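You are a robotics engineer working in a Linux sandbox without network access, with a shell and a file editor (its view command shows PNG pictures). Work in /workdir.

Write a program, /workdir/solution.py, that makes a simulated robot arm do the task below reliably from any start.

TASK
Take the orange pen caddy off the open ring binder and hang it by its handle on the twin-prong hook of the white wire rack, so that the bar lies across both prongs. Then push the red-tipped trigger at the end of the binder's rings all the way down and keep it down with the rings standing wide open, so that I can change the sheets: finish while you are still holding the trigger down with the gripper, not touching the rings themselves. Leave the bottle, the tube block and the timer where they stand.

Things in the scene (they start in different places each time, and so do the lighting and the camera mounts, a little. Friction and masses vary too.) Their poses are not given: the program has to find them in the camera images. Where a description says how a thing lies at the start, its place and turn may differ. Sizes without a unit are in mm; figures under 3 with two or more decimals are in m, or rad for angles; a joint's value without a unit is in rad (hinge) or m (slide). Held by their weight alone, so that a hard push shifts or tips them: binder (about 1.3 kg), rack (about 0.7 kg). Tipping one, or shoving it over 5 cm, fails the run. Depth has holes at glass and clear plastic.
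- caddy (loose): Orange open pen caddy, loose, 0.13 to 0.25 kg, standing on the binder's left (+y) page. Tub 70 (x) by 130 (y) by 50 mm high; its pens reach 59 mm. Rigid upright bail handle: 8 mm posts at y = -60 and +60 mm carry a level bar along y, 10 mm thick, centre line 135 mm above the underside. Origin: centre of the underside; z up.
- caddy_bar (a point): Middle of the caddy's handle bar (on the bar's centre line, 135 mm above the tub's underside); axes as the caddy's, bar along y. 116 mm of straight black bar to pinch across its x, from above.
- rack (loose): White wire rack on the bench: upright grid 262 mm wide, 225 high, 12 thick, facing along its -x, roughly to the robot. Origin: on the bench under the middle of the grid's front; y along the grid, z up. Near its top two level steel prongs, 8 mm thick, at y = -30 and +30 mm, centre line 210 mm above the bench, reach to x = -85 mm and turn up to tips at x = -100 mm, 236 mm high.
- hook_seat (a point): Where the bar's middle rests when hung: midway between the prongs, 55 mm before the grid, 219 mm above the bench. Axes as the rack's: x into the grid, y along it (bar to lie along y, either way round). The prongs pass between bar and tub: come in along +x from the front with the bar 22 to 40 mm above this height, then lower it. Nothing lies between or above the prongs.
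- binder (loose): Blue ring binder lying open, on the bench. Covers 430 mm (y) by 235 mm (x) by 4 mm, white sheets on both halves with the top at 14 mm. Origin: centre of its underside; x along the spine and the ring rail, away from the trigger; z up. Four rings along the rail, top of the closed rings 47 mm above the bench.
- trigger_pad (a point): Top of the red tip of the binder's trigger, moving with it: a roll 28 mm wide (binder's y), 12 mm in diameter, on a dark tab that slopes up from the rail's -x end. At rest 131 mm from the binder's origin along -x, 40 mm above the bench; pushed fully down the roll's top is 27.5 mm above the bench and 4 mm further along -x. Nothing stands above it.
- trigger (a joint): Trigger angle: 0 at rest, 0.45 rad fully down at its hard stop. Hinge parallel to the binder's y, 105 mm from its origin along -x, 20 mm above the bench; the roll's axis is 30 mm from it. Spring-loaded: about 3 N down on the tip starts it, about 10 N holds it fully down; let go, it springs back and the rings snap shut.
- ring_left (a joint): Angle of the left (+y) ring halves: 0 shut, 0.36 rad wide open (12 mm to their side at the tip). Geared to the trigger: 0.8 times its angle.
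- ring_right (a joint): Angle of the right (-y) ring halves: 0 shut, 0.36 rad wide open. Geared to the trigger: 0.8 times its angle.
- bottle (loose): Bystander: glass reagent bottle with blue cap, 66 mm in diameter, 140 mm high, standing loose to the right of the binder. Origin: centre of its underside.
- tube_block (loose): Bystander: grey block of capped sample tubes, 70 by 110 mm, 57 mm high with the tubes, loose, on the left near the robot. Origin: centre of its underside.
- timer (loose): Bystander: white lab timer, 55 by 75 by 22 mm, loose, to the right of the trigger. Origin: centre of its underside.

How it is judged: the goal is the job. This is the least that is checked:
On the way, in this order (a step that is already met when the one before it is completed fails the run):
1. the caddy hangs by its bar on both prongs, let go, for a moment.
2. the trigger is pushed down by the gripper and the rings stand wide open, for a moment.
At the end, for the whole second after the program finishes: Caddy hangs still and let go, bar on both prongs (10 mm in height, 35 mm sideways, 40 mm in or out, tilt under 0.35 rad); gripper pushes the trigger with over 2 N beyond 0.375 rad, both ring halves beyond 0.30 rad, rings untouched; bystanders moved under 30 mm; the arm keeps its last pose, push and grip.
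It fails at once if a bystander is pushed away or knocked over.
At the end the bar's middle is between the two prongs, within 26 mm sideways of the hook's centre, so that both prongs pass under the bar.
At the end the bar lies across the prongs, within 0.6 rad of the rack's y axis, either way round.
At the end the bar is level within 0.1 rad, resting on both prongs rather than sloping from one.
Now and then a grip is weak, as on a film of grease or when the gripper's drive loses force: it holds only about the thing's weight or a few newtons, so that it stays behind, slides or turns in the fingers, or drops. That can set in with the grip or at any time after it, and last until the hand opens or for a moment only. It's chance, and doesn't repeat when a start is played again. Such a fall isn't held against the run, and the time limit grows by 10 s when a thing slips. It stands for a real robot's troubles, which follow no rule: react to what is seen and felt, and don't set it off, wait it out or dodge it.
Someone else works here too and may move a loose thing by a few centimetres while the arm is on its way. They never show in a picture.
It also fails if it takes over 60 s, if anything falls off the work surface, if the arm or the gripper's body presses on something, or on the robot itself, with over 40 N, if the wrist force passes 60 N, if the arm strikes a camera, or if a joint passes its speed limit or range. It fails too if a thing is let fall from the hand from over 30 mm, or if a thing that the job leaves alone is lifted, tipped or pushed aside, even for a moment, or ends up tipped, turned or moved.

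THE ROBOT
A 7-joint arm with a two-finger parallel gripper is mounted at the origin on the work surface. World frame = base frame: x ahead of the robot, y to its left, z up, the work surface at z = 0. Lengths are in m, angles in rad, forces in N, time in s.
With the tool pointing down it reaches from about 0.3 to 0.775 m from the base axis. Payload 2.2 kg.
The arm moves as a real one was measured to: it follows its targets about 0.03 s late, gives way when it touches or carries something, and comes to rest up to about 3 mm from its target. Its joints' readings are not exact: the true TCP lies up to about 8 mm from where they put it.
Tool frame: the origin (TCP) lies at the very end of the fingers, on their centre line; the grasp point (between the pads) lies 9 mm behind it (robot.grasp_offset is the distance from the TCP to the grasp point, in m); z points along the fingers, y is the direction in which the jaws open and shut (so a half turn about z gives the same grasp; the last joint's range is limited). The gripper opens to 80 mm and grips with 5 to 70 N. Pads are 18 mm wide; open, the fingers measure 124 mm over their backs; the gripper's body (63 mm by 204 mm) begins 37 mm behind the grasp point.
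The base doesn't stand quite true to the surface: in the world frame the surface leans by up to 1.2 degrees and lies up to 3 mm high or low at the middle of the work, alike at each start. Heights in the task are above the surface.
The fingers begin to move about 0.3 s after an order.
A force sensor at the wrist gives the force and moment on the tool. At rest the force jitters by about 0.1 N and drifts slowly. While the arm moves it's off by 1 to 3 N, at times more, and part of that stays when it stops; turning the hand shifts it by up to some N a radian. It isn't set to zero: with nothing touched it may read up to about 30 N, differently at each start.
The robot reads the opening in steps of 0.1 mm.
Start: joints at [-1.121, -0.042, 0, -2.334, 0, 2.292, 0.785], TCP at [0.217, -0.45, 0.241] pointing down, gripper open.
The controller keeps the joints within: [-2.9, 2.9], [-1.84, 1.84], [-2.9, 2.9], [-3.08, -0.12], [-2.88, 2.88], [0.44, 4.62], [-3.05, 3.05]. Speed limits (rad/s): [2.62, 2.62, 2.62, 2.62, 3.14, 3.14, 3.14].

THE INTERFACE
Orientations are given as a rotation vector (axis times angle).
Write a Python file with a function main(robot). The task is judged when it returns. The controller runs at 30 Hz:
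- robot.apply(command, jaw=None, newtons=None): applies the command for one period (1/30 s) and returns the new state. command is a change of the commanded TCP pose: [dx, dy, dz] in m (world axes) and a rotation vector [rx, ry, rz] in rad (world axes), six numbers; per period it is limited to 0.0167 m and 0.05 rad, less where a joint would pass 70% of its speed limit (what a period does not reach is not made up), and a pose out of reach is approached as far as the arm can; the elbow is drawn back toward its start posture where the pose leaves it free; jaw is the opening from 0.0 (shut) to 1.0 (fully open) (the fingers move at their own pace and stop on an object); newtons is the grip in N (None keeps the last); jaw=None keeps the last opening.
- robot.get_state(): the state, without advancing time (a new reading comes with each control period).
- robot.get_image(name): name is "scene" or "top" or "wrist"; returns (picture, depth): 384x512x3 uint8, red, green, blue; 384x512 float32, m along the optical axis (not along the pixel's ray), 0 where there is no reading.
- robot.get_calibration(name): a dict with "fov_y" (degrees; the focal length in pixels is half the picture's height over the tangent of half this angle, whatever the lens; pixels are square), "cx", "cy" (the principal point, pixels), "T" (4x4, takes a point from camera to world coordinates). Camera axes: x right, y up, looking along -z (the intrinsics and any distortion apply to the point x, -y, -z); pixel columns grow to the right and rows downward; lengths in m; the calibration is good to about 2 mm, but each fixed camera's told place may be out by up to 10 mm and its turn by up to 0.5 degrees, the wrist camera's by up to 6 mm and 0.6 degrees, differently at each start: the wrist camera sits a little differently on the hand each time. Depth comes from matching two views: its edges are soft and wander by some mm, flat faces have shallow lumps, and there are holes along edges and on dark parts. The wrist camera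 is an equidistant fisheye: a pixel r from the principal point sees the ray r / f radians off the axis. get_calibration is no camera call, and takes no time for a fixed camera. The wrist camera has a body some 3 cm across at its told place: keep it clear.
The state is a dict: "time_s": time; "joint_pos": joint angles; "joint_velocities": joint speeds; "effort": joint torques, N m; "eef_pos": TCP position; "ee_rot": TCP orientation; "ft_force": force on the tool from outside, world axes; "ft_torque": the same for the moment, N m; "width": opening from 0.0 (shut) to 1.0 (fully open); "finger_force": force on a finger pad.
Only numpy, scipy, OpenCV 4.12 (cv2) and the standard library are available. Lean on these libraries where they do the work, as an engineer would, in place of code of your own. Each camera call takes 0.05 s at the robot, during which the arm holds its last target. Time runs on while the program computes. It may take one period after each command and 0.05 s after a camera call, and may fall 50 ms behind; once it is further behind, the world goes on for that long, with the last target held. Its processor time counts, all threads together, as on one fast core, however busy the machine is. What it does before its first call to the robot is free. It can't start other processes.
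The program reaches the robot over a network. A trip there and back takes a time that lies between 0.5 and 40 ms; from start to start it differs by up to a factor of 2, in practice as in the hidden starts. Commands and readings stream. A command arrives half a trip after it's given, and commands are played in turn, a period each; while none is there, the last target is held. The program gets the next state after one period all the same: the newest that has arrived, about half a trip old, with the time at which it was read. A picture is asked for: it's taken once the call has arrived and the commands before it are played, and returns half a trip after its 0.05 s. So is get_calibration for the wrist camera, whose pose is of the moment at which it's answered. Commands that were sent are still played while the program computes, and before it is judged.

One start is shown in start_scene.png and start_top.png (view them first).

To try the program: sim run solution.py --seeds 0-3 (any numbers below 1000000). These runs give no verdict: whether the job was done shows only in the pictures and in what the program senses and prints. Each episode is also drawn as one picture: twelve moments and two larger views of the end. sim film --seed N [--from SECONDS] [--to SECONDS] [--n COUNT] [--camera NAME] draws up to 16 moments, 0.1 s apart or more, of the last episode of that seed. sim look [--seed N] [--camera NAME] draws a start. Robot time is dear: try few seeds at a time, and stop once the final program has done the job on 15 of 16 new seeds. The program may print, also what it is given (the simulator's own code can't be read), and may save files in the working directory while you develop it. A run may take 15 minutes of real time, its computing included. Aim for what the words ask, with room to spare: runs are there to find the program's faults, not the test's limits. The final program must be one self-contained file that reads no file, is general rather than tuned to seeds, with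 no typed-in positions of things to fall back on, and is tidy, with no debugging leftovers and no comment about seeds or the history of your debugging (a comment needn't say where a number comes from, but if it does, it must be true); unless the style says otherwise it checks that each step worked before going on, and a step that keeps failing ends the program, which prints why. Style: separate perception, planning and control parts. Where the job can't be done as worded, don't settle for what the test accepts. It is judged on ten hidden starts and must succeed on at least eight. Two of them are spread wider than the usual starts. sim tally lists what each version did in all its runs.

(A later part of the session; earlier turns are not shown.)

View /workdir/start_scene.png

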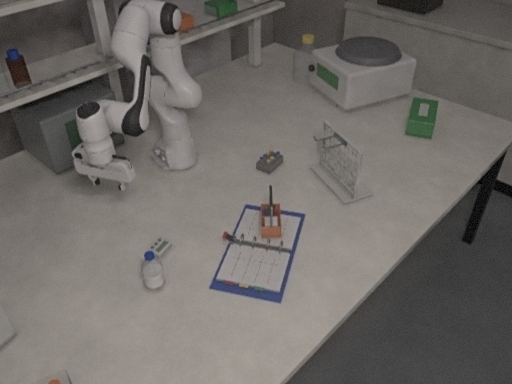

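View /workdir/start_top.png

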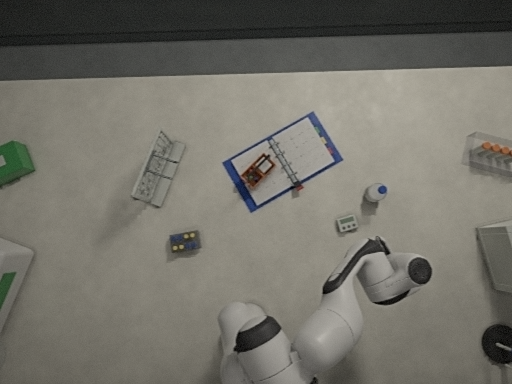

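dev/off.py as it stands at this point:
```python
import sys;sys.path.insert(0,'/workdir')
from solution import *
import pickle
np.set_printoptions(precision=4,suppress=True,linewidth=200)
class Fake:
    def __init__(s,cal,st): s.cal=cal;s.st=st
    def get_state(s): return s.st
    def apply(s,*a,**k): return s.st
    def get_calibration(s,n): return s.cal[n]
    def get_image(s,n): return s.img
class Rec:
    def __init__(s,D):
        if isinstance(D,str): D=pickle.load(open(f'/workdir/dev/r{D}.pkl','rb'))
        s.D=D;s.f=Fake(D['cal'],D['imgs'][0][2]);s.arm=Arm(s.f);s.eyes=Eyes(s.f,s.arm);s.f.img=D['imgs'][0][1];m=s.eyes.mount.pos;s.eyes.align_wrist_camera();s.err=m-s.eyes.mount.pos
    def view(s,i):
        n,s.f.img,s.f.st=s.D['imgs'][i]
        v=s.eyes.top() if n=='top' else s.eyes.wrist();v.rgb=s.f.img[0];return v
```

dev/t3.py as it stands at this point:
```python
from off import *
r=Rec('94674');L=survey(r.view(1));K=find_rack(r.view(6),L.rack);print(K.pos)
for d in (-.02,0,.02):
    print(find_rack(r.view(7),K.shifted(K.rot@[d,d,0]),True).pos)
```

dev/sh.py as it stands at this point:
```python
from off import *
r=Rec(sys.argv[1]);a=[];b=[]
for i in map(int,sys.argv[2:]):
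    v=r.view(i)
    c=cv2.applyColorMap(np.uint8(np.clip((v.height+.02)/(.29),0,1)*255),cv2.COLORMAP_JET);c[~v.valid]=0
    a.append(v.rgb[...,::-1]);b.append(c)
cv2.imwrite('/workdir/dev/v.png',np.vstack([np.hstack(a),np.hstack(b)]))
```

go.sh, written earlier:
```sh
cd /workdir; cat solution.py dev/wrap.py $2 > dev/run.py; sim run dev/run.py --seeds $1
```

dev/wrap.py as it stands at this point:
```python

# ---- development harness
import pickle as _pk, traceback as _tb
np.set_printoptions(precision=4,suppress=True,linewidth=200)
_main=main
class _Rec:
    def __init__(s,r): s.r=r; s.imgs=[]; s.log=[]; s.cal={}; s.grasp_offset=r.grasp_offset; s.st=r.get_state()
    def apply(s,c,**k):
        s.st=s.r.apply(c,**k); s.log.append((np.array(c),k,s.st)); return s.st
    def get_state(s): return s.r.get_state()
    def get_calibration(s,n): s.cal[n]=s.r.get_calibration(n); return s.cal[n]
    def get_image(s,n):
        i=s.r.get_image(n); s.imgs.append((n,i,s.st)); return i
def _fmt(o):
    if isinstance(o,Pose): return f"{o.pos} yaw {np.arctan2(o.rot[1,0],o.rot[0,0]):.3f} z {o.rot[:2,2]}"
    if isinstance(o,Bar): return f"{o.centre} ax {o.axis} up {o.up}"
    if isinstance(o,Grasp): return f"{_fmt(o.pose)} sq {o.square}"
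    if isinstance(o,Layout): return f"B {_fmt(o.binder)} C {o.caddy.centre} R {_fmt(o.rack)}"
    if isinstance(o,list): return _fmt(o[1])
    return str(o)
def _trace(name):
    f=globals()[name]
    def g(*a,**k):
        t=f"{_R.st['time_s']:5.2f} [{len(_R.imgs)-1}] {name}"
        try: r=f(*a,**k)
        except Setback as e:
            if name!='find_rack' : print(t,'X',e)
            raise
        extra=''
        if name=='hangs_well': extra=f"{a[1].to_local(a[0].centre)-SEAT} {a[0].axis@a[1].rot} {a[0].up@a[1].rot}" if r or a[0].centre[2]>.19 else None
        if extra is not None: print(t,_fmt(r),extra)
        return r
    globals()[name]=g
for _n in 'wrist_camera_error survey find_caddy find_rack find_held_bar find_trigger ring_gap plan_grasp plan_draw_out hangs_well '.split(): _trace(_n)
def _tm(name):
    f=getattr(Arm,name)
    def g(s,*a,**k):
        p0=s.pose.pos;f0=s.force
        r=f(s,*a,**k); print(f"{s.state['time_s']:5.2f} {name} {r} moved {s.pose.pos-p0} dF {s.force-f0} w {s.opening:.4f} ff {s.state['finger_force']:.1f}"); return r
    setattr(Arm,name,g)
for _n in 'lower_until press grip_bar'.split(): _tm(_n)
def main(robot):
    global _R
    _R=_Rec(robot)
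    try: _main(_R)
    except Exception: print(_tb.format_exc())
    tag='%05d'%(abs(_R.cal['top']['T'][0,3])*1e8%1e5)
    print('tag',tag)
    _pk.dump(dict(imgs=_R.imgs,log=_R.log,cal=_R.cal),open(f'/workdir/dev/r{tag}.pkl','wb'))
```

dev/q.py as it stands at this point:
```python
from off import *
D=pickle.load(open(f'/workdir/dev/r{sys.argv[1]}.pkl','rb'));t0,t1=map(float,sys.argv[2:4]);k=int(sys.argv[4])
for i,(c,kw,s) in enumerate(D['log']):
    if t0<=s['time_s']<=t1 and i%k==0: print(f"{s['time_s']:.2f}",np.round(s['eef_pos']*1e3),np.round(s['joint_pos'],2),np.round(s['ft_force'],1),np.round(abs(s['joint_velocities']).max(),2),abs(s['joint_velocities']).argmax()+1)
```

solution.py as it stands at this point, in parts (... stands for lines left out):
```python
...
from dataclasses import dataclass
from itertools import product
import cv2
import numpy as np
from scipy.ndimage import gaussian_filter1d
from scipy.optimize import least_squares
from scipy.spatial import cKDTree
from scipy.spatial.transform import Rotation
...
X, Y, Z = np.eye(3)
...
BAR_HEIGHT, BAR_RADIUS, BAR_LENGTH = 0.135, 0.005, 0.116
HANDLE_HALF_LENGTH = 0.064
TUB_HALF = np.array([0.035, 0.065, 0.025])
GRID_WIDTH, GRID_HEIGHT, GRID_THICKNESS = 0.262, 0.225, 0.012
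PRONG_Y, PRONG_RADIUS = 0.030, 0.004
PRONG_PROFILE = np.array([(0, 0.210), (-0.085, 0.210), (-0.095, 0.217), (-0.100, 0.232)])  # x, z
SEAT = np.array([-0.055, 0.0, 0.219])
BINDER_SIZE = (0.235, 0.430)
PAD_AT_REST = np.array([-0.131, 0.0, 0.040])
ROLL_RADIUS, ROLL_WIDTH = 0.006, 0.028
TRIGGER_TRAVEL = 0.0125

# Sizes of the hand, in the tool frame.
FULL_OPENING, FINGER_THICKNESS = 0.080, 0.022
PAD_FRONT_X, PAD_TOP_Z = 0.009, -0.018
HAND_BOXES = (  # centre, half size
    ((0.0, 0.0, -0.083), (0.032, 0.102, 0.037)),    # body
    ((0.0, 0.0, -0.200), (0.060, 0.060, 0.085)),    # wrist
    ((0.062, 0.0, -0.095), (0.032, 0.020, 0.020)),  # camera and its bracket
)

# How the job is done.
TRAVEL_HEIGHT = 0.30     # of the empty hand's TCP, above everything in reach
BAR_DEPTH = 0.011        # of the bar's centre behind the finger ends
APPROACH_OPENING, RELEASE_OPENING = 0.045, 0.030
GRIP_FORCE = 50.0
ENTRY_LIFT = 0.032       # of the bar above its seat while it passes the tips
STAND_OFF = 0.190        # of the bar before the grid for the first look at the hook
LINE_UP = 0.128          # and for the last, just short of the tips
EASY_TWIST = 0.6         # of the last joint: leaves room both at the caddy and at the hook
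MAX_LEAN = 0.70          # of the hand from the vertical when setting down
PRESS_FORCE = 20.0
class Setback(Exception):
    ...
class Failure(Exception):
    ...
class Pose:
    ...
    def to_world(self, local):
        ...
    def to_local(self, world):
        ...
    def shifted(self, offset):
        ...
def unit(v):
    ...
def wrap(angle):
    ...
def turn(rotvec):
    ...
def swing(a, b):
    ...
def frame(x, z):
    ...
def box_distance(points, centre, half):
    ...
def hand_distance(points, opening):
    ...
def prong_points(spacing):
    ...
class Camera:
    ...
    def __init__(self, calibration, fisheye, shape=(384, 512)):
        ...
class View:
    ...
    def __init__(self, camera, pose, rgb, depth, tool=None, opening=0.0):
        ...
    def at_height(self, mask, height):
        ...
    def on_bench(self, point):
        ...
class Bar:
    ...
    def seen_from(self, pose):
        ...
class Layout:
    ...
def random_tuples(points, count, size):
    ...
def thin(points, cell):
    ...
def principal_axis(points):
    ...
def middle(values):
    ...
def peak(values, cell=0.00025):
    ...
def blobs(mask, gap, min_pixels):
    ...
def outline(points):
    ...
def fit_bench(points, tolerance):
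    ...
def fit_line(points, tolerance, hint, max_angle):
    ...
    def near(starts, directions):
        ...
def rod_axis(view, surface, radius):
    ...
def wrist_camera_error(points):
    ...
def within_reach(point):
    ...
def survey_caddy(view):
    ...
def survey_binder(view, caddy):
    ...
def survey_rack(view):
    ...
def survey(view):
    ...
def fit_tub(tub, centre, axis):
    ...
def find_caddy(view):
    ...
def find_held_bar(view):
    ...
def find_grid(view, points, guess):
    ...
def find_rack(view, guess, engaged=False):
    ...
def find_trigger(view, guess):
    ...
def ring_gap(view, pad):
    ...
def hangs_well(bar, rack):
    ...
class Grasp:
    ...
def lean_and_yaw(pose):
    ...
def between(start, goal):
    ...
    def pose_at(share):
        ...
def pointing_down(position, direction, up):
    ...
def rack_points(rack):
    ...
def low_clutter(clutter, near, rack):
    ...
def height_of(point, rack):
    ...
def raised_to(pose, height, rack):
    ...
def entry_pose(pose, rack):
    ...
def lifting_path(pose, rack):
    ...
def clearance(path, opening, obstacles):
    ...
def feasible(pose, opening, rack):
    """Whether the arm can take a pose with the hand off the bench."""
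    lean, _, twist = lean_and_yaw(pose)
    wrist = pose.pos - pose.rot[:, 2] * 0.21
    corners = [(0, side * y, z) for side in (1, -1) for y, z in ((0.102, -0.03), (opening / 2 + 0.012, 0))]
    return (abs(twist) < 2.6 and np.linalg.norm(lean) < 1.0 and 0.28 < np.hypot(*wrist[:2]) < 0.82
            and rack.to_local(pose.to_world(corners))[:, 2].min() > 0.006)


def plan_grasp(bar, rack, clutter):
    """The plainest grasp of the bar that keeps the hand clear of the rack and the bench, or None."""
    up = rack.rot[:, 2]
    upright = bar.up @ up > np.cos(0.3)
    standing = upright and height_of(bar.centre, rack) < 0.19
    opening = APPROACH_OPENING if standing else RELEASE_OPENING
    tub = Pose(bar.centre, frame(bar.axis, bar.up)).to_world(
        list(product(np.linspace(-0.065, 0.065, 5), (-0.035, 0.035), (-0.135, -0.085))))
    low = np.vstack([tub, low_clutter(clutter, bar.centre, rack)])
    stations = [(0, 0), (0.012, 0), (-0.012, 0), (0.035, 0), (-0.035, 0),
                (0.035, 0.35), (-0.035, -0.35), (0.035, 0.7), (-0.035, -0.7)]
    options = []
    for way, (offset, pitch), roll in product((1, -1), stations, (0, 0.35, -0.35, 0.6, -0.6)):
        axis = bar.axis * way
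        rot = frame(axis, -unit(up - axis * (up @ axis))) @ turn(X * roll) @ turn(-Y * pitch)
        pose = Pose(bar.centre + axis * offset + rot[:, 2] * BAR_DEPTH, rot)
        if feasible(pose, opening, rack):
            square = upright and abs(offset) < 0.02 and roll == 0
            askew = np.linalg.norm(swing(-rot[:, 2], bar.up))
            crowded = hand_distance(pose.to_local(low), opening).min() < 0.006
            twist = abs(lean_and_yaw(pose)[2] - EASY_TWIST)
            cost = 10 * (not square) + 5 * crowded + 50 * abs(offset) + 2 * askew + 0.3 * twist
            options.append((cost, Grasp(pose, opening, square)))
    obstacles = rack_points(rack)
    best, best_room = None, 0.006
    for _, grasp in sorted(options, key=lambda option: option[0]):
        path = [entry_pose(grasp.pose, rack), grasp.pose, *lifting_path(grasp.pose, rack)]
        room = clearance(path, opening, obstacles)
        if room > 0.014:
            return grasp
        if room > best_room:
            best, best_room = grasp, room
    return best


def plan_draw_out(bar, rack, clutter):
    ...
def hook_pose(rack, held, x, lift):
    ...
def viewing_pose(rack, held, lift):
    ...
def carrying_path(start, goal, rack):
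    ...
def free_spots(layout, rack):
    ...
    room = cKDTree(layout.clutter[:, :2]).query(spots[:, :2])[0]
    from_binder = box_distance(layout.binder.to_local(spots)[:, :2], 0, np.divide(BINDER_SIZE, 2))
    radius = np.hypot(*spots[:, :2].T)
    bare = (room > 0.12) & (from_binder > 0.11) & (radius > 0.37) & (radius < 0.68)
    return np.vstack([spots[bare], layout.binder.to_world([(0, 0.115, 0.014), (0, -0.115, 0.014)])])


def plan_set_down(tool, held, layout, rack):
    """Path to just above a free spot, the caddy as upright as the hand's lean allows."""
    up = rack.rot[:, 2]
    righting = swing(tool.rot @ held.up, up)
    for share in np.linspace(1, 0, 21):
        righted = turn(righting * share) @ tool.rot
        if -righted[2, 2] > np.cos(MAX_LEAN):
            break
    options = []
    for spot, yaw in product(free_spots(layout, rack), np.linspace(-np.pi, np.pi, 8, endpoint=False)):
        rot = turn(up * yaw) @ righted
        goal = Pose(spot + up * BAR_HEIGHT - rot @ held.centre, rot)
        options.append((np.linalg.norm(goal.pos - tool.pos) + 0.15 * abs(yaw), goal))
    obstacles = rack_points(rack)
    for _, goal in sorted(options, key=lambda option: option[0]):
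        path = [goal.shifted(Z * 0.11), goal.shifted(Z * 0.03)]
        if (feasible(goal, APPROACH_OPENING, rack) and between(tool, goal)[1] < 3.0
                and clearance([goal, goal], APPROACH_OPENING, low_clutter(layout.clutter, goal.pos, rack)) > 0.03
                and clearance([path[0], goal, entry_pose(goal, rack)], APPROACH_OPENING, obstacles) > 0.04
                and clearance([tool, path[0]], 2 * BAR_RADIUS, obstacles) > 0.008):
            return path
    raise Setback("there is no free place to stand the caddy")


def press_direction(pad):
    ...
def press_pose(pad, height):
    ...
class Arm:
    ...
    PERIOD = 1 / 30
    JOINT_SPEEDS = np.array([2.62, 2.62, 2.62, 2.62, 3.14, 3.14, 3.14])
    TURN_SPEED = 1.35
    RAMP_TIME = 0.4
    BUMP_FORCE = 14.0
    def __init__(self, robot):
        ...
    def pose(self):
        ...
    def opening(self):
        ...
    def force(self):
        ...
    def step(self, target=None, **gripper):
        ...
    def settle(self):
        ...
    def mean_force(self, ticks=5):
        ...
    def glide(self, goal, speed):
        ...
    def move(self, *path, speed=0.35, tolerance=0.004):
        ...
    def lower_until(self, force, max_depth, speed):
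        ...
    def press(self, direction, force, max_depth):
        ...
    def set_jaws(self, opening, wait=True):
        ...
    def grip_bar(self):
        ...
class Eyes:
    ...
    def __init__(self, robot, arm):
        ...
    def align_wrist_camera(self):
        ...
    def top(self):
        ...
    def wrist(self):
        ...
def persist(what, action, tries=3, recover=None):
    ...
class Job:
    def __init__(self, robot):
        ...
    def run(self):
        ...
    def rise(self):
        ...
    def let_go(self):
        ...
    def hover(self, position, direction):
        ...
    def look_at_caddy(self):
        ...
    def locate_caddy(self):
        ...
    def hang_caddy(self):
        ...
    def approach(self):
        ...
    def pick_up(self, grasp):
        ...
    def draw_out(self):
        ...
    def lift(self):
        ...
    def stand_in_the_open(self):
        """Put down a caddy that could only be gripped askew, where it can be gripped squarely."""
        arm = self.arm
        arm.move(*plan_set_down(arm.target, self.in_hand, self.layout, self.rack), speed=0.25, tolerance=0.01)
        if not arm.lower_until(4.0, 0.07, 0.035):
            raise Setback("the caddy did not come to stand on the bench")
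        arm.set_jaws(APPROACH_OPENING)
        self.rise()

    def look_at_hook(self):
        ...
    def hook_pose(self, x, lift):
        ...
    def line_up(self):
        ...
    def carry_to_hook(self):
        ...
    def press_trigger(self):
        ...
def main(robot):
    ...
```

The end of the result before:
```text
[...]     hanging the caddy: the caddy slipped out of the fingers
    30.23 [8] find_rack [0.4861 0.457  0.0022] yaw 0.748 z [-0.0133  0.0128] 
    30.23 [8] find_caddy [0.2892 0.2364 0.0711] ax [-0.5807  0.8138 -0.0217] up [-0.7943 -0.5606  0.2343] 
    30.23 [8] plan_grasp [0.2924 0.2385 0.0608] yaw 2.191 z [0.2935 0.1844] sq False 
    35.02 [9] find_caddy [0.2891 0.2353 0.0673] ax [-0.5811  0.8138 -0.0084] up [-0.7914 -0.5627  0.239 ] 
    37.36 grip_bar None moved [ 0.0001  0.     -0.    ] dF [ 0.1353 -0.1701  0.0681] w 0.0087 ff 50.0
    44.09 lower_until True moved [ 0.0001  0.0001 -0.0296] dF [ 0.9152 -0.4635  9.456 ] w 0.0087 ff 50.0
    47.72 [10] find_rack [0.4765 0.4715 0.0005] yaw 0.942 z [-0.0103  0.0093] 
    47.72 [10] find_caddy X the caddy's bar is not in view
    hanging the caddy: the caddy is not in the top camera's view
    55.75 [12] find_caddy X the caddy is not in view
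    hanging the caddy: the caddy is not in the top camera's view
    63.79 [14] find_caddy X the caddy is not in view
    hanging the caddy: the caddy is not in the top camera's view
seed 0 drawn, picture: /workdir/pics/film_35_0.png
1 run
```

```bash
cd /workdir; sim film --seed 4 --from 26 --to 37 --n 16; cp pics/$(ls -t pics|head -1) dev/f1.png;sim film --seed 0 --from 38 --to 50 --n 16; cp pics/$(ls -t pics|head -1) dev/f2.png;  sim film --seed 4 --from 29.5 --to 34.3 --n 12 --camera wrist; cp pics/$(ls -t pics|head -1) dev/f3.png
```

View /workdir/dev/f1.png

View /workdir/dev/f2.png

View /workdir/dev/f3.png

```text
picture: /workdir/pics/part_4_4.png
picture: /workdir/pics/part_5_0.png
picture: /workdir/pics/part_6_4.png
```

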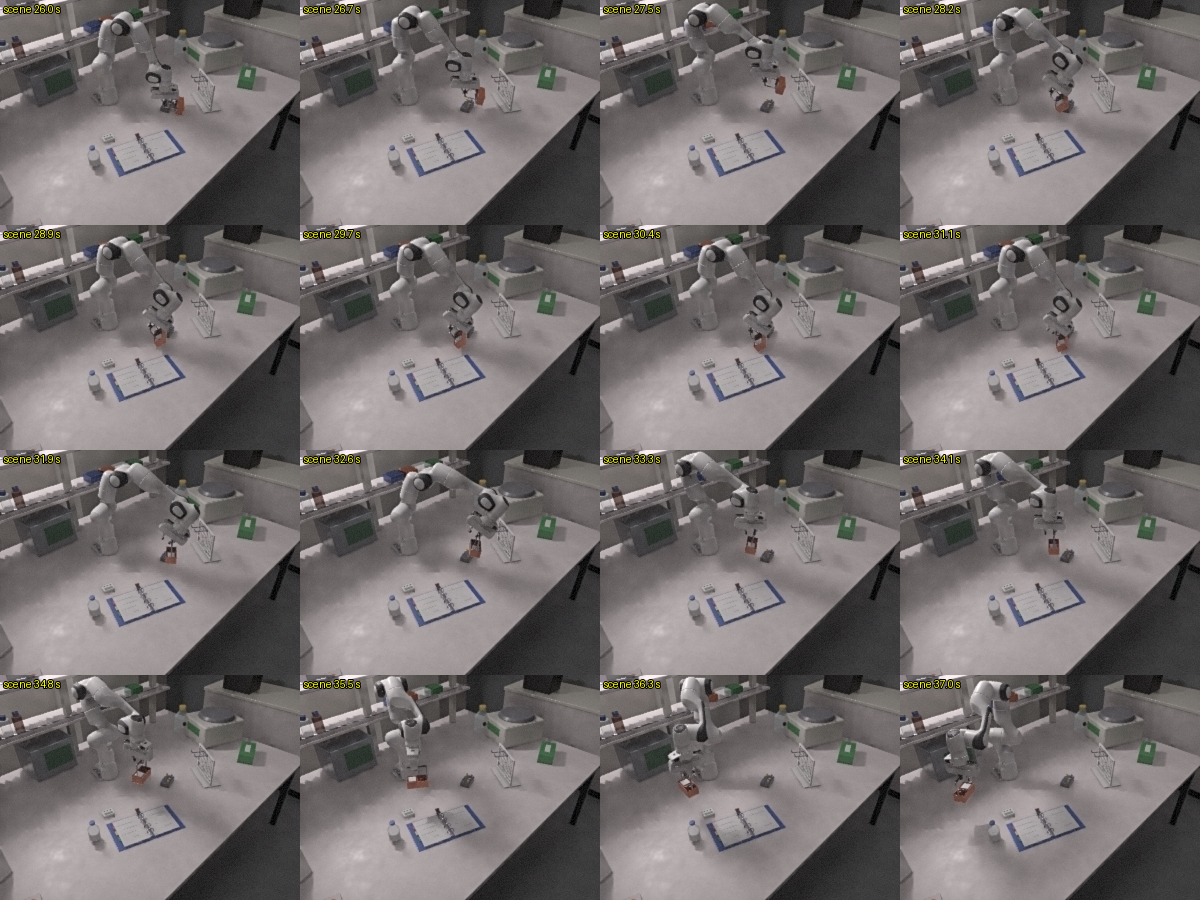

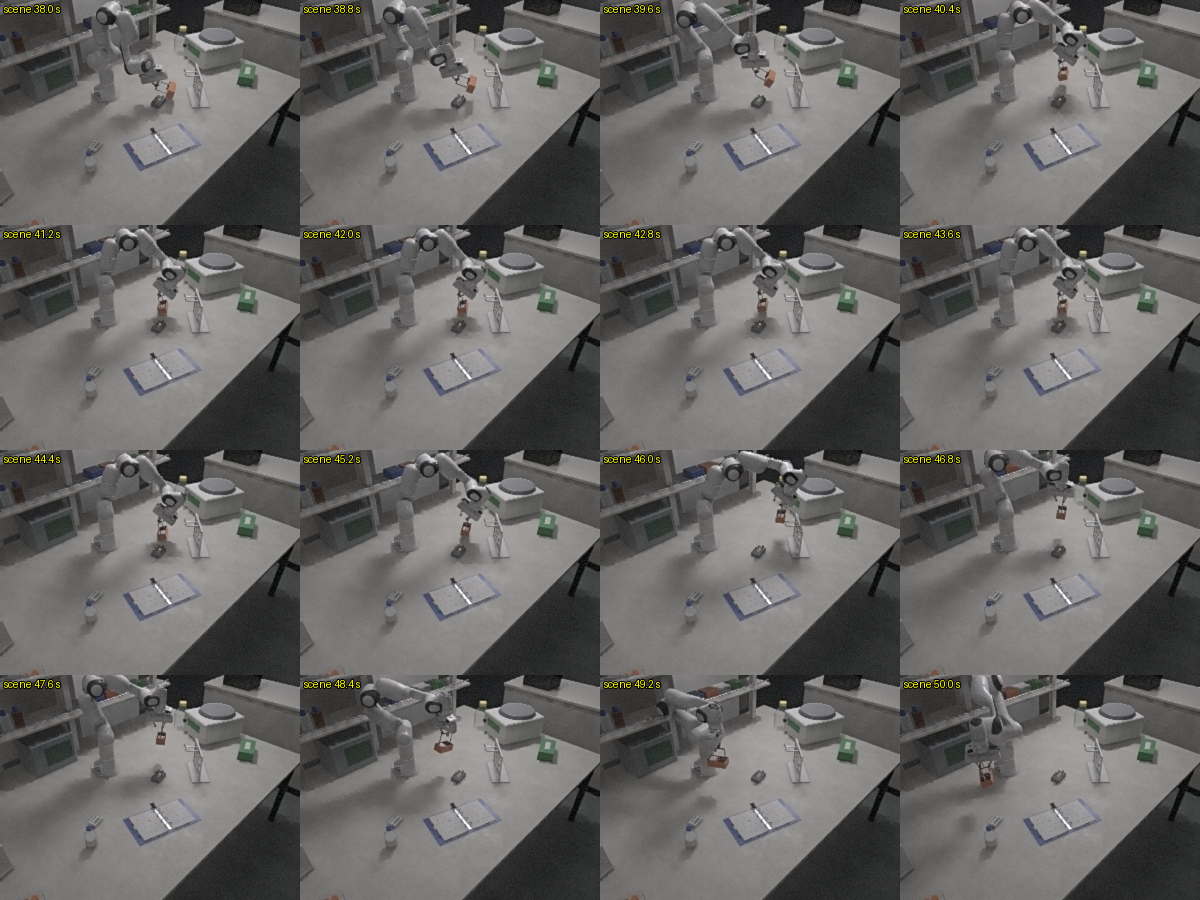

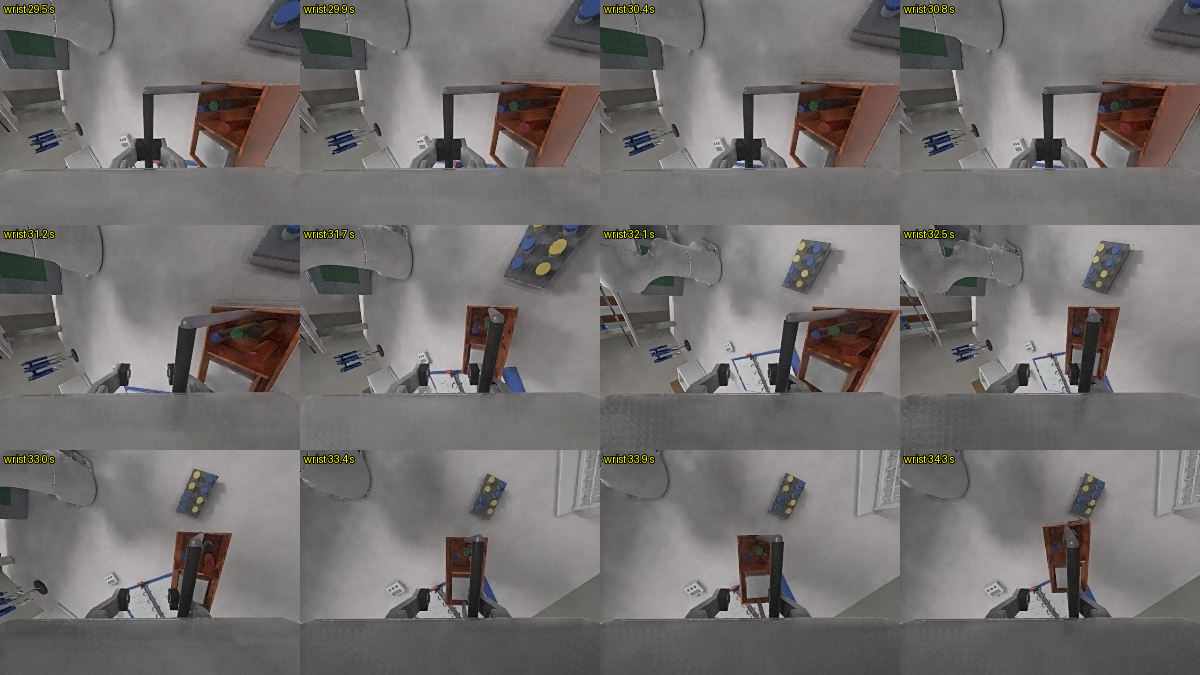

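```bash
cd /workdir; python3 - <<'E'
exec(open('dev/ed.py').read())
rep("""        arm.set_jaws(APPROACH_OPENING)
        self.rise()
""","""        # A caddy left on its edge rocks upright: go with its bar, or it hooks on the lower finger.
        arm.set_jaws(2 * BAR_RADIUS + 0.006)
        rocking = BAR_HEIGHT * (self.rack.rot[:, 2] - arm.target.rot @ self.in_hand.up)
        arm.glide(arm.target.shifted(rocking), 0.1)
        arm.last_contact = arm.target
        self.rise()
        arm.set_jaws(APPROACH_OPENING, wait=False)
""")
rep("""                and clearance([path[0], goal, entry_pose(goal, rack)], APPROACH_OPENING, obstacles) > 0.04
""","""                and clearance([path[0], goal, rocked, entry_pose(rocked, rack)], 0.02, obstacles) > 0.04
""")
rep("""        path = [goal.shifted(Z * 0.11), goal.shifted(Z * 0.03)]
""","""        path = [goal.shifted(Z * 0.11), goal.shifted(Z * 0.025)]
        rocked = rocked_upright(goal, held, up)
""")
rep("""        rocking = BAR_HEIGHT * (self.rack.rot[:, 2] - arm.target.rot @ self.in_hand.up)
        arm.glide(arm.target.shifted(rocking), 0.1)
""","""        arm.glide(rocked_upright(arm.target, self.in_hand, self.rack.rot[:, 2]), 0.1)
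""")
rep("def plan_set_down",'''def rocked_upright(tool, held, up):
    """The tool pose moved as far as the bar goes when the caddy rocks from its edge to upright."""
    return tool.shifted(BAR_HEIGHT * (up - tool.rot @ held.up))


def plan_set_down''')
rep("""            twist = abs(lean_and_yaw(pose)[2] - EASY_TWIST)
""","""            if crowded:
                pose = pose.shifted(-rot[:, 2] * 0.005)
            twist = abs(lean_and_yaw(pose)[2] - EASY_TWIST)
""")
save()
s=open('dev/wrap.py').read()
s=s.replace("return s.st\n    def get_state","\n        if s.st['time_s']>s.nxt: s.nxt+=10;_dump()\n        return s.st\n    def get_state").replace("s.r=r;","s.r=r; s.nxt=58;")
s=s.replace("    tag='%05d'","    _dump()\ndef _dump():\n    tag='%05d'")
open('dev/wrap.py','w').write(s)
E
cat > dev/t3.py <<'E'
from off import *
for t in sys.argv[1:]:
    D=pickle.load(open(f'/workdir/dev/r{t}.pkl','rb'));L=D['log']
    r=np.array([abs(l[2]['joint_velocities'])/Arm.JOINT_SPEEDS for l in L]);i=r.max(1).argmax()
    for c,k,s in L[i-8:i+5]: print(t,f"{s['time_s']:.2f}",np.round(c*1e3,1),np.round(s['joint_pos'],2),np.round(s['joint_velocities']/Arm.JOINT_SPEEDS,2))
E
python3 dev/t3.py 56038 96605
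```

```text
56038 30.43 [-0.  -0.1  0.   0.4 -0.1  0. ] [ 0.79  0.96 -0.2  -0.68 -0.3   1.03  1.68] [ 0.01 -0.   -0.01 -0.    0.01  0.   -0.  ]
56038 30.47 [-0.1 -0.4  0.   1.8 -0.6  0. ] [ 0.79  0.96 -0.2  -0.68 -0.3   1.04  1.68] [ 0.01 -0.01 -0.01 -0.02  0.01  0.02 -0.  ]
56038 30.50 [-0.3 -1.   0.   4.8 -1.5  0.1] [ 0.79  0.96 -0.2  -0.68 -0.3   1.04  1.68] [ 0.01 -0.05 -0.01 -0.1   0.01  0.06  0.  ]
56038 30.53 [-0.6 -2.   0.   9.4 -3.   0.2] [ 0.79  0.95 -0.21 -0.7  -0.29  1.05  1.68] [ 0.01 -0.14  0.   -0.26  0.02  0.14  0.02]
56038 30.57 [-1.  -3.2  0.  15.3 -4.8  0.4] [ 0.8   0.94 -0.21 -0.73 -0.29  1.07  1.69] [ 0.02 -0.26 -0.   -0.45  0.03  0.24  0.06]
56038 30.60 [-1.4 -4.6  0.  22.  -6.9  0.6] [ 0.8   0.91 -0.21 -0.77 -0.29  1.1   1.69] [ 0.01 -0.37  0.   -0.63  0.04  0.32  0.07]
56038 30.63 [-1.8 -6.   0.  28.7 -9.1  0.7] [ 0.8   0.87 -0.2  -0.83 -0.28  1.13  1.7 ] [-0.   -0.46  0.01 -0.74  0.05  0.37  0.07]
56038 30.67 [ -2.2  -7.3   0.   34.6 -11.    0.9] [ 0.8   0.83 -0.2  -0.9  -0.28  1.17  1.71] [-0.01 -0.51  0.02 -0.79  0.06  0.39  0.07]
56038 30.70 [ -2.5  -8.3   0.   39.1 -12.4   1. ] [ 0.8   0.79 -0.2  -0.97 -0.27  1.22  1.71] [-0.03 -0.53  0.02 -0.8   0.06  0.39  0.06]
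56038 30.73 [ -2.7  -8.9   0.   42.1 -13.4   1.1] [ 0.79  0.74 -0.2  -1.04 -0.26  1.26  1.72] [-0.05 -0.53  0.03 -0.78  0.06  0.4   0.04]
56038 30.77 [ -2.8  -9.2   0.   43.5 -13.9   1.2] [ 0.79  0.69 -0.2  -1.11 -0.26  1.3   1.72] [-0.06 -0.52  0.03 -0.75  0.06  0.4   0.03]
56038 30.80 [ -2.8  -9.3   0.   43.9 -14.1   1.2] [ 0.78  0.65 -0.2  -1.17 -0.25  1.34  1.73] [-0.07 -0.5   0.02 -0.73  0.06  0.41  0.02]
56038 30.83 [ -2.8  -9.3   0.   43.9 -14.1   1.3] [ 0.78  0.61 -0.19 -1.23 -0.24  1.39  1.73] [-0.08 -0.48  0.02 -0.71  0.06  0.43  0.01]
96605 27.11 [-2.6 -0.6  3.2 -0.   0.1  0. ] [ 0.98 -0.02  0.17 -2.73 -1.62  2.59  1.18] [ 0.04 -0.05 -0.   -0.02  0.07 -0.   -0.04]
96605 27.14 [-3.8 -0.8  4.5 -0.   0.1  0. ] [ 0.98 -0.03  0.17 -2.74 -1.61  2.59  1.17] [ 0.06 -0.11  0.   -0.05  0.14  0.   -0.1 ]
96605 27.18 [-4.9 -1.   5.9 -0.   0.1  0. ] [ 0.99 -0.05  0.17 -2.74 -1.59  2.59  1.15] [ 0.09 -0.2   0.01 -0.09  0.24  0.   -0.18]
96605 27.21 [-5.9 -1.2  7.1 -0.   0.1  0. ] [ 0.99 -0.07  0.17 -2.75 -1.56  2.6   1.13] [ 0.11 -0.3   0.03 -0.14  0.33  0.   -0.25]
96605 27.24 [-6.7 -1.4  8.1 -0.   0.1  0. ] [ 1.01 -0.1   0.17 -2.77 -1.52  2.6   1.1 ] [ 0.14 -0.4   0.06 -0.18  0.43 -0.   -0.32]
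96605 27.27 [-7.2 -1.5  8.7 -0.   0.2  0. ] [ 1.02 -0.14  0.18 -2.79 -1.47  2.59  1.07] [ 0.17 -0.5   0.08 -0.22  0.52 -0.02 -0.38]
96605 27.31 [-7.4 -1.6  9.  -0.   0.2  0. ] [ 1.04 -0.18  0.18 -2.81 -1.41  2.59  1.02] [ 0.21 -0.57  0.1  -0.24  0.6  -0.06 -0.42]
96605 27.34 [-7.3 -1.5  8.8 -0.   0.2  0. ] [ 1.06 -0.24  0.19 -2.83 -1.35  2.58  0.98] [ 0.25 -0.61  0.1  -0.25  0.64 -0.11 -0.45]
96605 27.38 [-6.8 -1.4  8.3 -0.   0.1  0. ] [ 1.08 -0.29  0.2  -2.85 -1.28  2.57  0.93] [ 0.28 -0.61  0.09 -0.24  0.65 -0.15 -0.45]
96605 27.41 [-6.4 -1.3  7.7 -0.   0.1  0. ] [ 1.1  -0.34  0.21 -2.87 -1.21  2.55  0.89] [ 0.3  -0.57  0.07 -0.22  0.62 -0.18 -0.42]
96605 27.44 [-6.1 -1.3  7.3 -0.   0.1  0. ] [ 1.13 -0.39  0.21 -2.89 -1.15  2.53  0.84] [ 0.3  -0.51  0.05 -0.18  0.57 -0.2  -0.38]
96605 27.48 [-6.  -1.3  7.2 -0.   0.1  0. ] [ 1.16 -0.43  0.22 -2.9  -1.09  2.51  0.81] [ 0.3  -0.43  0.03 -0.14  0.51 -0.2  -0.33]
96605 27.51 [-6.2 -1.3  7.5 -0.   0.1  0. ] [ 1.18 -0.46  0.22 -2.91 -1.04  2.49  0.77] [ 0.29 -0.36  0.01 -0.1   0.45 -0.21 -0.3 ]
```

```bash
cd /workdir; python3 - <<'E'
exec(open('dev/ed.py').read())
rep("""    return (abs(twist) < 2.6 and np.linalg.norm(lean) < 1.0 and 0.28 < np.hypot(*wrist[:2]) < 0.82
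""","""    return (abs(twist) < 2.6 and np.linalg.norm(lean) < 1.0
            and np.hypot(*wrist[:2]) > 0.25 and np.linalg.norm(wrist - SHOULDER) < 0.83
""")
rep("FULL_OPENING, FINGER","FULL_OPENING, FINGER")
rep("# How the job is done.","SHOULDER = np.array([0.0, 0.0, 0.333])\n\n# How the job is done.")
rep("        if (feasible(goal, APPROACH_OPENING, rack) and between(tool, goal)[1] < 3.0","        if (all(feasible(pose, 0.02, rack) for pose in (goal, entry_pose(rocked, rack)))\n                and between(tool, goal)[1] < 3.0")
rep("""            cost = 10 * (not square) + 5 * crowded + 50 * abs(offset) + 2 * askew + 0.3 * twist
""","""            cramped = not feasible(entry_pose(pose, rack), opening, rack)
            cost = 10 * (not square) + 5 * crowded + 2 * cramped + 50 * abs(offset) + 2 * askew + 0.3 * twist
""")
save()
E
sed 's/\]\*-\.4/]*XX/; s/\]\*\.4/]*-.3/; s/XX/.3/' dev/dD.py > dev/dE.py; bash dev/go.sh 5-5 dev/dD.py; bash dev/go.sh 3-3 dev/dE.py
```

```text
seed 5: ran (53.4 s, 0.22 s of it while the program computed)
  peaks (forces smoothed over 0.04 s; joint_speed as a share of its limit): {'wrist_N': 4.41, 'joint_speed': 0.58}
  printed:
     0.00 [0] wrist_camera_error [0.003  0.0019 0.0031] 
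     0.00 [1] survey B [ 0.6651 -0.2128 -0.0015] yaw -0.301 z [-0.0066  0.012 ] C [ 0.6686 -0.0902  0.132 ] R [ 0.519   0.3348 -0.0091] yaw 0.918 z [-0.0066  0.012 ] 
     2.74 [2] find_caddy [ 0.6755 -0.0852  0.1576] ax [-0.6808 -0.7325 -0.0044] up [-0.0275  0.0196  0.9994] 
     2.74 [2] plan_grasp [ 0.6758 -0.0853  0.1466] yaw 0.822 z [ 0.0237 -0.0161] sq True 
     4.42 [3] find_caddy [ 0.6761 -0.0836  0.1583] ax [-0.6782 -0.7348 -0.0049] up [-0.0246  0.0161  0.9996] 
     6.86 grip_bar None moved [ 0.      0.0001 -0.    ] dF [-0.0106  0.1828 -0.9047] w 0.0088 ff 50.0
    10.06 [4] find_held_bar [-0.0016 -0.     -0.0124] ax [ 1.     -0.      0.0009] up [ 0.0009  0.0076 -1.    ] 
    10.06 [4] find_rack [0.5241 0.3417 0.0042] yaw 0.916 z [-0.0218  0.0096] 
    11.62 [5] find_held_bar [-0.0016 -0.     -0.0124] ax [ 1.     -0.     -0.0005] up [-0.0005  0.0054 -1.    ] 
    11.62 [5] find_rack [0.5245 0.3432 0.0038] yaw 0.911 z [-0.0214  0.0071] 
    hanging the caddy: harness drop
    15.78 [6] find_rack [0.5256 0.3423 0.0034] yaw 0.898 z [-0.0209  0.0072] 
    15.78 [6] find_caddy X the caddy's bar is not in view
    22.33 [8] find_rack [0.5254 0.3407 0.0017] yaw 0.915 z [-0.0212  0.0136] 
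    22.33 [8] find_caddy X the caddy's bar is not in view
    hanging the caddy: the caddy's bar is not in view
    24.20 [9] find_rack [0.5262 0.341  0.0018] yaw 0.902 z [-0.0213  0.0126] 
    24.20 [9] find_caddy X the caddy's bar is not in view
    29.76 [11] find_rack [0.5257 0.3405 0.0017] yaw 0.907 z [-0.0213  0.0132] 
    29.76 [11] find_caddy X the caddy's bar is not in view
    hanging the caddy: the caddy's bar is not in view
    31.62 [12] find_rack [0.5262 0.3408 0.0019] yaw 0.904 z [-0.0216  0.0126] 
    31.62 [12] find_caddy X the caddy's bar is not in view
    37.17 [14] find_rack [0.5261 0.3409 0.0017] yaw 0.907 z [-0.0217  0.0128] 
    37.17 [14] find_caddy X the caddy's bar is not in view
    hanging the caddy: the caddy's bar is not in view
    39.03 [15] find_rack [0.526  0.3412 0.0019] yaw 0.906 z [-0.0215  0.0124] 
    39.03 [15] find_caddy X the caddy's bar is not in view
    44.59 [17] find_rack [0.526  0.3406 0.0017] yaw 0.906 z [-0.0213  0.0132] 
    44.59 [17] find_caddy X the caddy's bar is not in view
    hanging the caddy: the caddy's bar is not in view
    46.45 [18] find_rack [0.5263 0.3408 0.0019] yaw 0.897 z [-0.0218  0.0123] 
    46.45 [18] find_caddy X the caddy's bar is not in view
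    52.01 [20] find_rack [0.5261 0.3404 0.0017] yaw 0.903 z [-0.0216  0.0134] 
    52.01 [20] find_caddy X the caddy's bar is not in view
    hanging the caddy: the caddy's bar is not in view
    Stopped: hanging the caddy failed 6 times, last because the caddy's bar is not in view
    tag 20358
seed 5 drawn, picture: /workdir/pics/film_36_5.png
1 run
seed 3: ran (58.79 s, 1.0 s of it while the program computed)
  peaks (forces smoothed over 0.04 s; joint_speed as a share of its limit): {'wrist_N': 20.51, 'joint_speed': 0.79}; upsets: ['rack was moved 25 mm at 10.8 s']
  printed:
     0.00 [0] wrist_camera_error [ 0.0003  0.0009 -0.0029] 
     0.00 [1] survey B [ 0.6241 -0.1873  0.0149] yaw -0.301 z [-0.0064  0.018 ] C [ 0.6277 -0.065   0.1477] R [0.6103 0.2838 0.0063] yaw 1.045 z [-0.0064  0.018 ] 
     2.87 [2] find_caddy [ 0.6353 -0.0551  0.1578] ax [-0.6008 -0.7994 -0.002 ] up [-0.0277  0.0183  0.9994] 
     2.87 [2] plan_grasp [ 0.6355 -0.0552  0.1468] yaw 0.926 z [ 0.0187 -0.0116] sq True 
     4.55 [3] find_caddy [ 0.6346 -0.0562  0.1569] ax [-0.6032 -0.7976 -0.0043] up [-0.0236  0.0125  0.9996] 
     7.02 grip_bar None moved [ 0.      0.0001 -0.    ] dF [-0.7935  0.1804  0.1551] w 0.0087 ff 50.0
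    10.30 [4] find_held_bar [ 0.0027 -0.     -0.0125] ax [ 1.     -0.      0.0067] up [ 0.0067  0.0021 -1.    ] 
    10.30 [4] find_rack [0.6223 0.2968 0.0045] yaw 0.976 z [-0.022  0.018] 
    12.00 [5] find_held_bar [ 0.0025 -0.     -0.0122] ax [ 1.     -0.      0.0012] up [ 0.0012  0.0025 -1.    ] 
    12.00 [5] find_rack [0.6063 0.3218 0.0044] yaw 1.030 z [-0.022   0.0156] 
    12.75 [6] find_held_bar [ 0.0028 -0.     -0.0126] ax [ 0.9999 -0.      0.0123] up [ 0.0123  0.0049 -0.9999] 
    12.75 [6] find_rack [0.6051 0.3237 0.0044] yaw 1.042 z [-0.0216  0.0145] 
    hanging the caddy: harness drop
    16.74 [7] find_rack [0.607  0.328  0.0042] yaw 1.026 z [-0.0211  0.0152] 
    16.74 [7] find_caddy [0.554  0.2163 0.1394] ax [-0.9542  0.2987 -0.0169] up [-0.0176  0.0002  0.9998] 
    16.74 [7] plan_grasp [0.5821 0.2124 0.1329] yaw 0.131 z [-0.4771  0.5964] sq False 
    23.49 [8] find_rack [0.6102 0.3321 0.0029] yaw 1.019 z [-0.0167  0.0088] 
    23.49 [8] find_caddy [0.559  0.2134 0.1369] ax [-0.9606  0.2762 -0.0318] up [-0.0301  0.0106  0.9995] 
    25.43 grip_bar None moved [0.0006 0.0005 0.0003] dF [ 0.1716 -0.0327  0.6051] w 0.0088 ff 50.0
    29.66 lower_until True moved [-0.0006 -0.0001 -0.0217] dF [0.8454 1.0536 7.2736] w 0.0088 ff 50.0
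    35.01 [9] find_rack [0.6078 0.3292 0.0053] yaw 0.999 z [-0.0171  0.0081] 
    35.01 [9] find_caddy [0.4848 0.1353 0.1391] ax [-0.9514  0.3073 -0.0193] up [-0.0191  0.0036  0.9998] 
    35.01 [9] plan_grasp [0.485  0.1353 0.1281] yaw 2.829 z [ 0.0176 -0.0083] sq True 
    38.87 [10] find_caddy [0.4827 0.1344 0.1381] ax [-0.9531  0.3019 -0.0213] up [-0.0196  0.0086  0.9998] 
    40.77 grip_bar None moved [0.     0.0001 0.    ] dF [ 0.0313  0.3409 -1.1543] w 0.0087 ff 50.0
    42.58 [11] find_held_bar [-0.0007 -0.     -0.0115] ax [ 0.9999 -0.      0.0105] up [ 0.0105  0.0038 -0.9999] 
    42.58 [11] find_rack [0.6078 0.3272 0.0047] yaw 1.005 z [-0.022   0.0158] 
    43.58 [12] find_held_bar [-0.0007 -0.     -0.0115] ax [ 0.9999 -0.      0.0118] up [ 0.0118  0.0005 -0.9999] 
    43.58 [12] find_rack [0.6072 0.3286 0.0045] yaw 1.016 z [-0.0214  0.0142] 
    44.83 [13] find_rack [0.6069 0.3289 0.0044] yaw 1.015 z [-0.0212  0.0135] 
    46.66 lower_until True moved [-0.0007 -0.0006 -0.0314] dF [-1.7036 -0.7048  5.1974] w 0.0087 ff 50.0
    48.61 [14] find_rack [0.6072 0.3283 0.0051] yaw 1.012 z [-0.0207  0.0137] 
    48.61 [14] find_caddy [0.5722 0.2846 0.2225] ax [-0.8499  0.5265 -0.0225] up [-0.0214  0.0082  0.9997] 
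    48.61 [14] hangs_well True [-0.0007  0.0012 -0.0016] [-0.0043  1.      0.0023] [-0.0051 -0.0023  1.    ]
    The caddy hangs on both prongs.
    52.67 [15] find_trigger [ 0.5051 -0.1396  0.0481] yaw -0.312 z [-0.0182  0.0117] 
    54.23 [16] find_trigger [ 0.5045 -0.1394  0.0479] yaw -0.307 z [-0.0127  0.0098] 
    57.29 press None moved [-0.0077  0.0022 -0.0205] dF [-7.551   2.3679 18.702 ] w 0.0005 ff 9.4
    57.38 [17] ring_gap 0.02152858468971043 
    Holding the trigger down with the rings wide open.
    tag 52870
seed 3 drawn, picture: /workdir/pics/film_37_3.png
1 run
```

```bash
cd /workdir; python3 dev/sh.py 20358 6 8 9; cat > dev/t3.py <<'E'
from off import *
import solution as S
ft=S.fit_tub
def g(*a):
    o=ft(*a);print('   ',a[1],a[2],o);return o
S.fit_tub=g
r=Rec('20358')
for i in (6,8,9):
    try: print(find_caddy(r.view(i)))
    except Setback as e: print(e)
E
python3 dev/t3.py
```

View /workdir/dev/v.png

```text
the caddy's bar is not in view
    [0.4412 0.2207 0.0286] [-0.8193 -0.5721  0.0374] (array([-0.2943,  0.3638, -0.8838]), np.float64(0.354639175257732))
the caddy's bar is not in view
    [0.4616 0.2184 0.0222] [-0.9337 -0.336   0.1242] (array([-0.2409,  0.3324, -0.9118]), np.float64(0.4385245901639344))
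    [0.4415 0.2322 0.0519] [-0.8156 -0.5774 -0.038 ] (array([-0.5096,  0.7479, -0.4254]), np.float64(0.5286885245901639))
the caddy's bar is not in view
```

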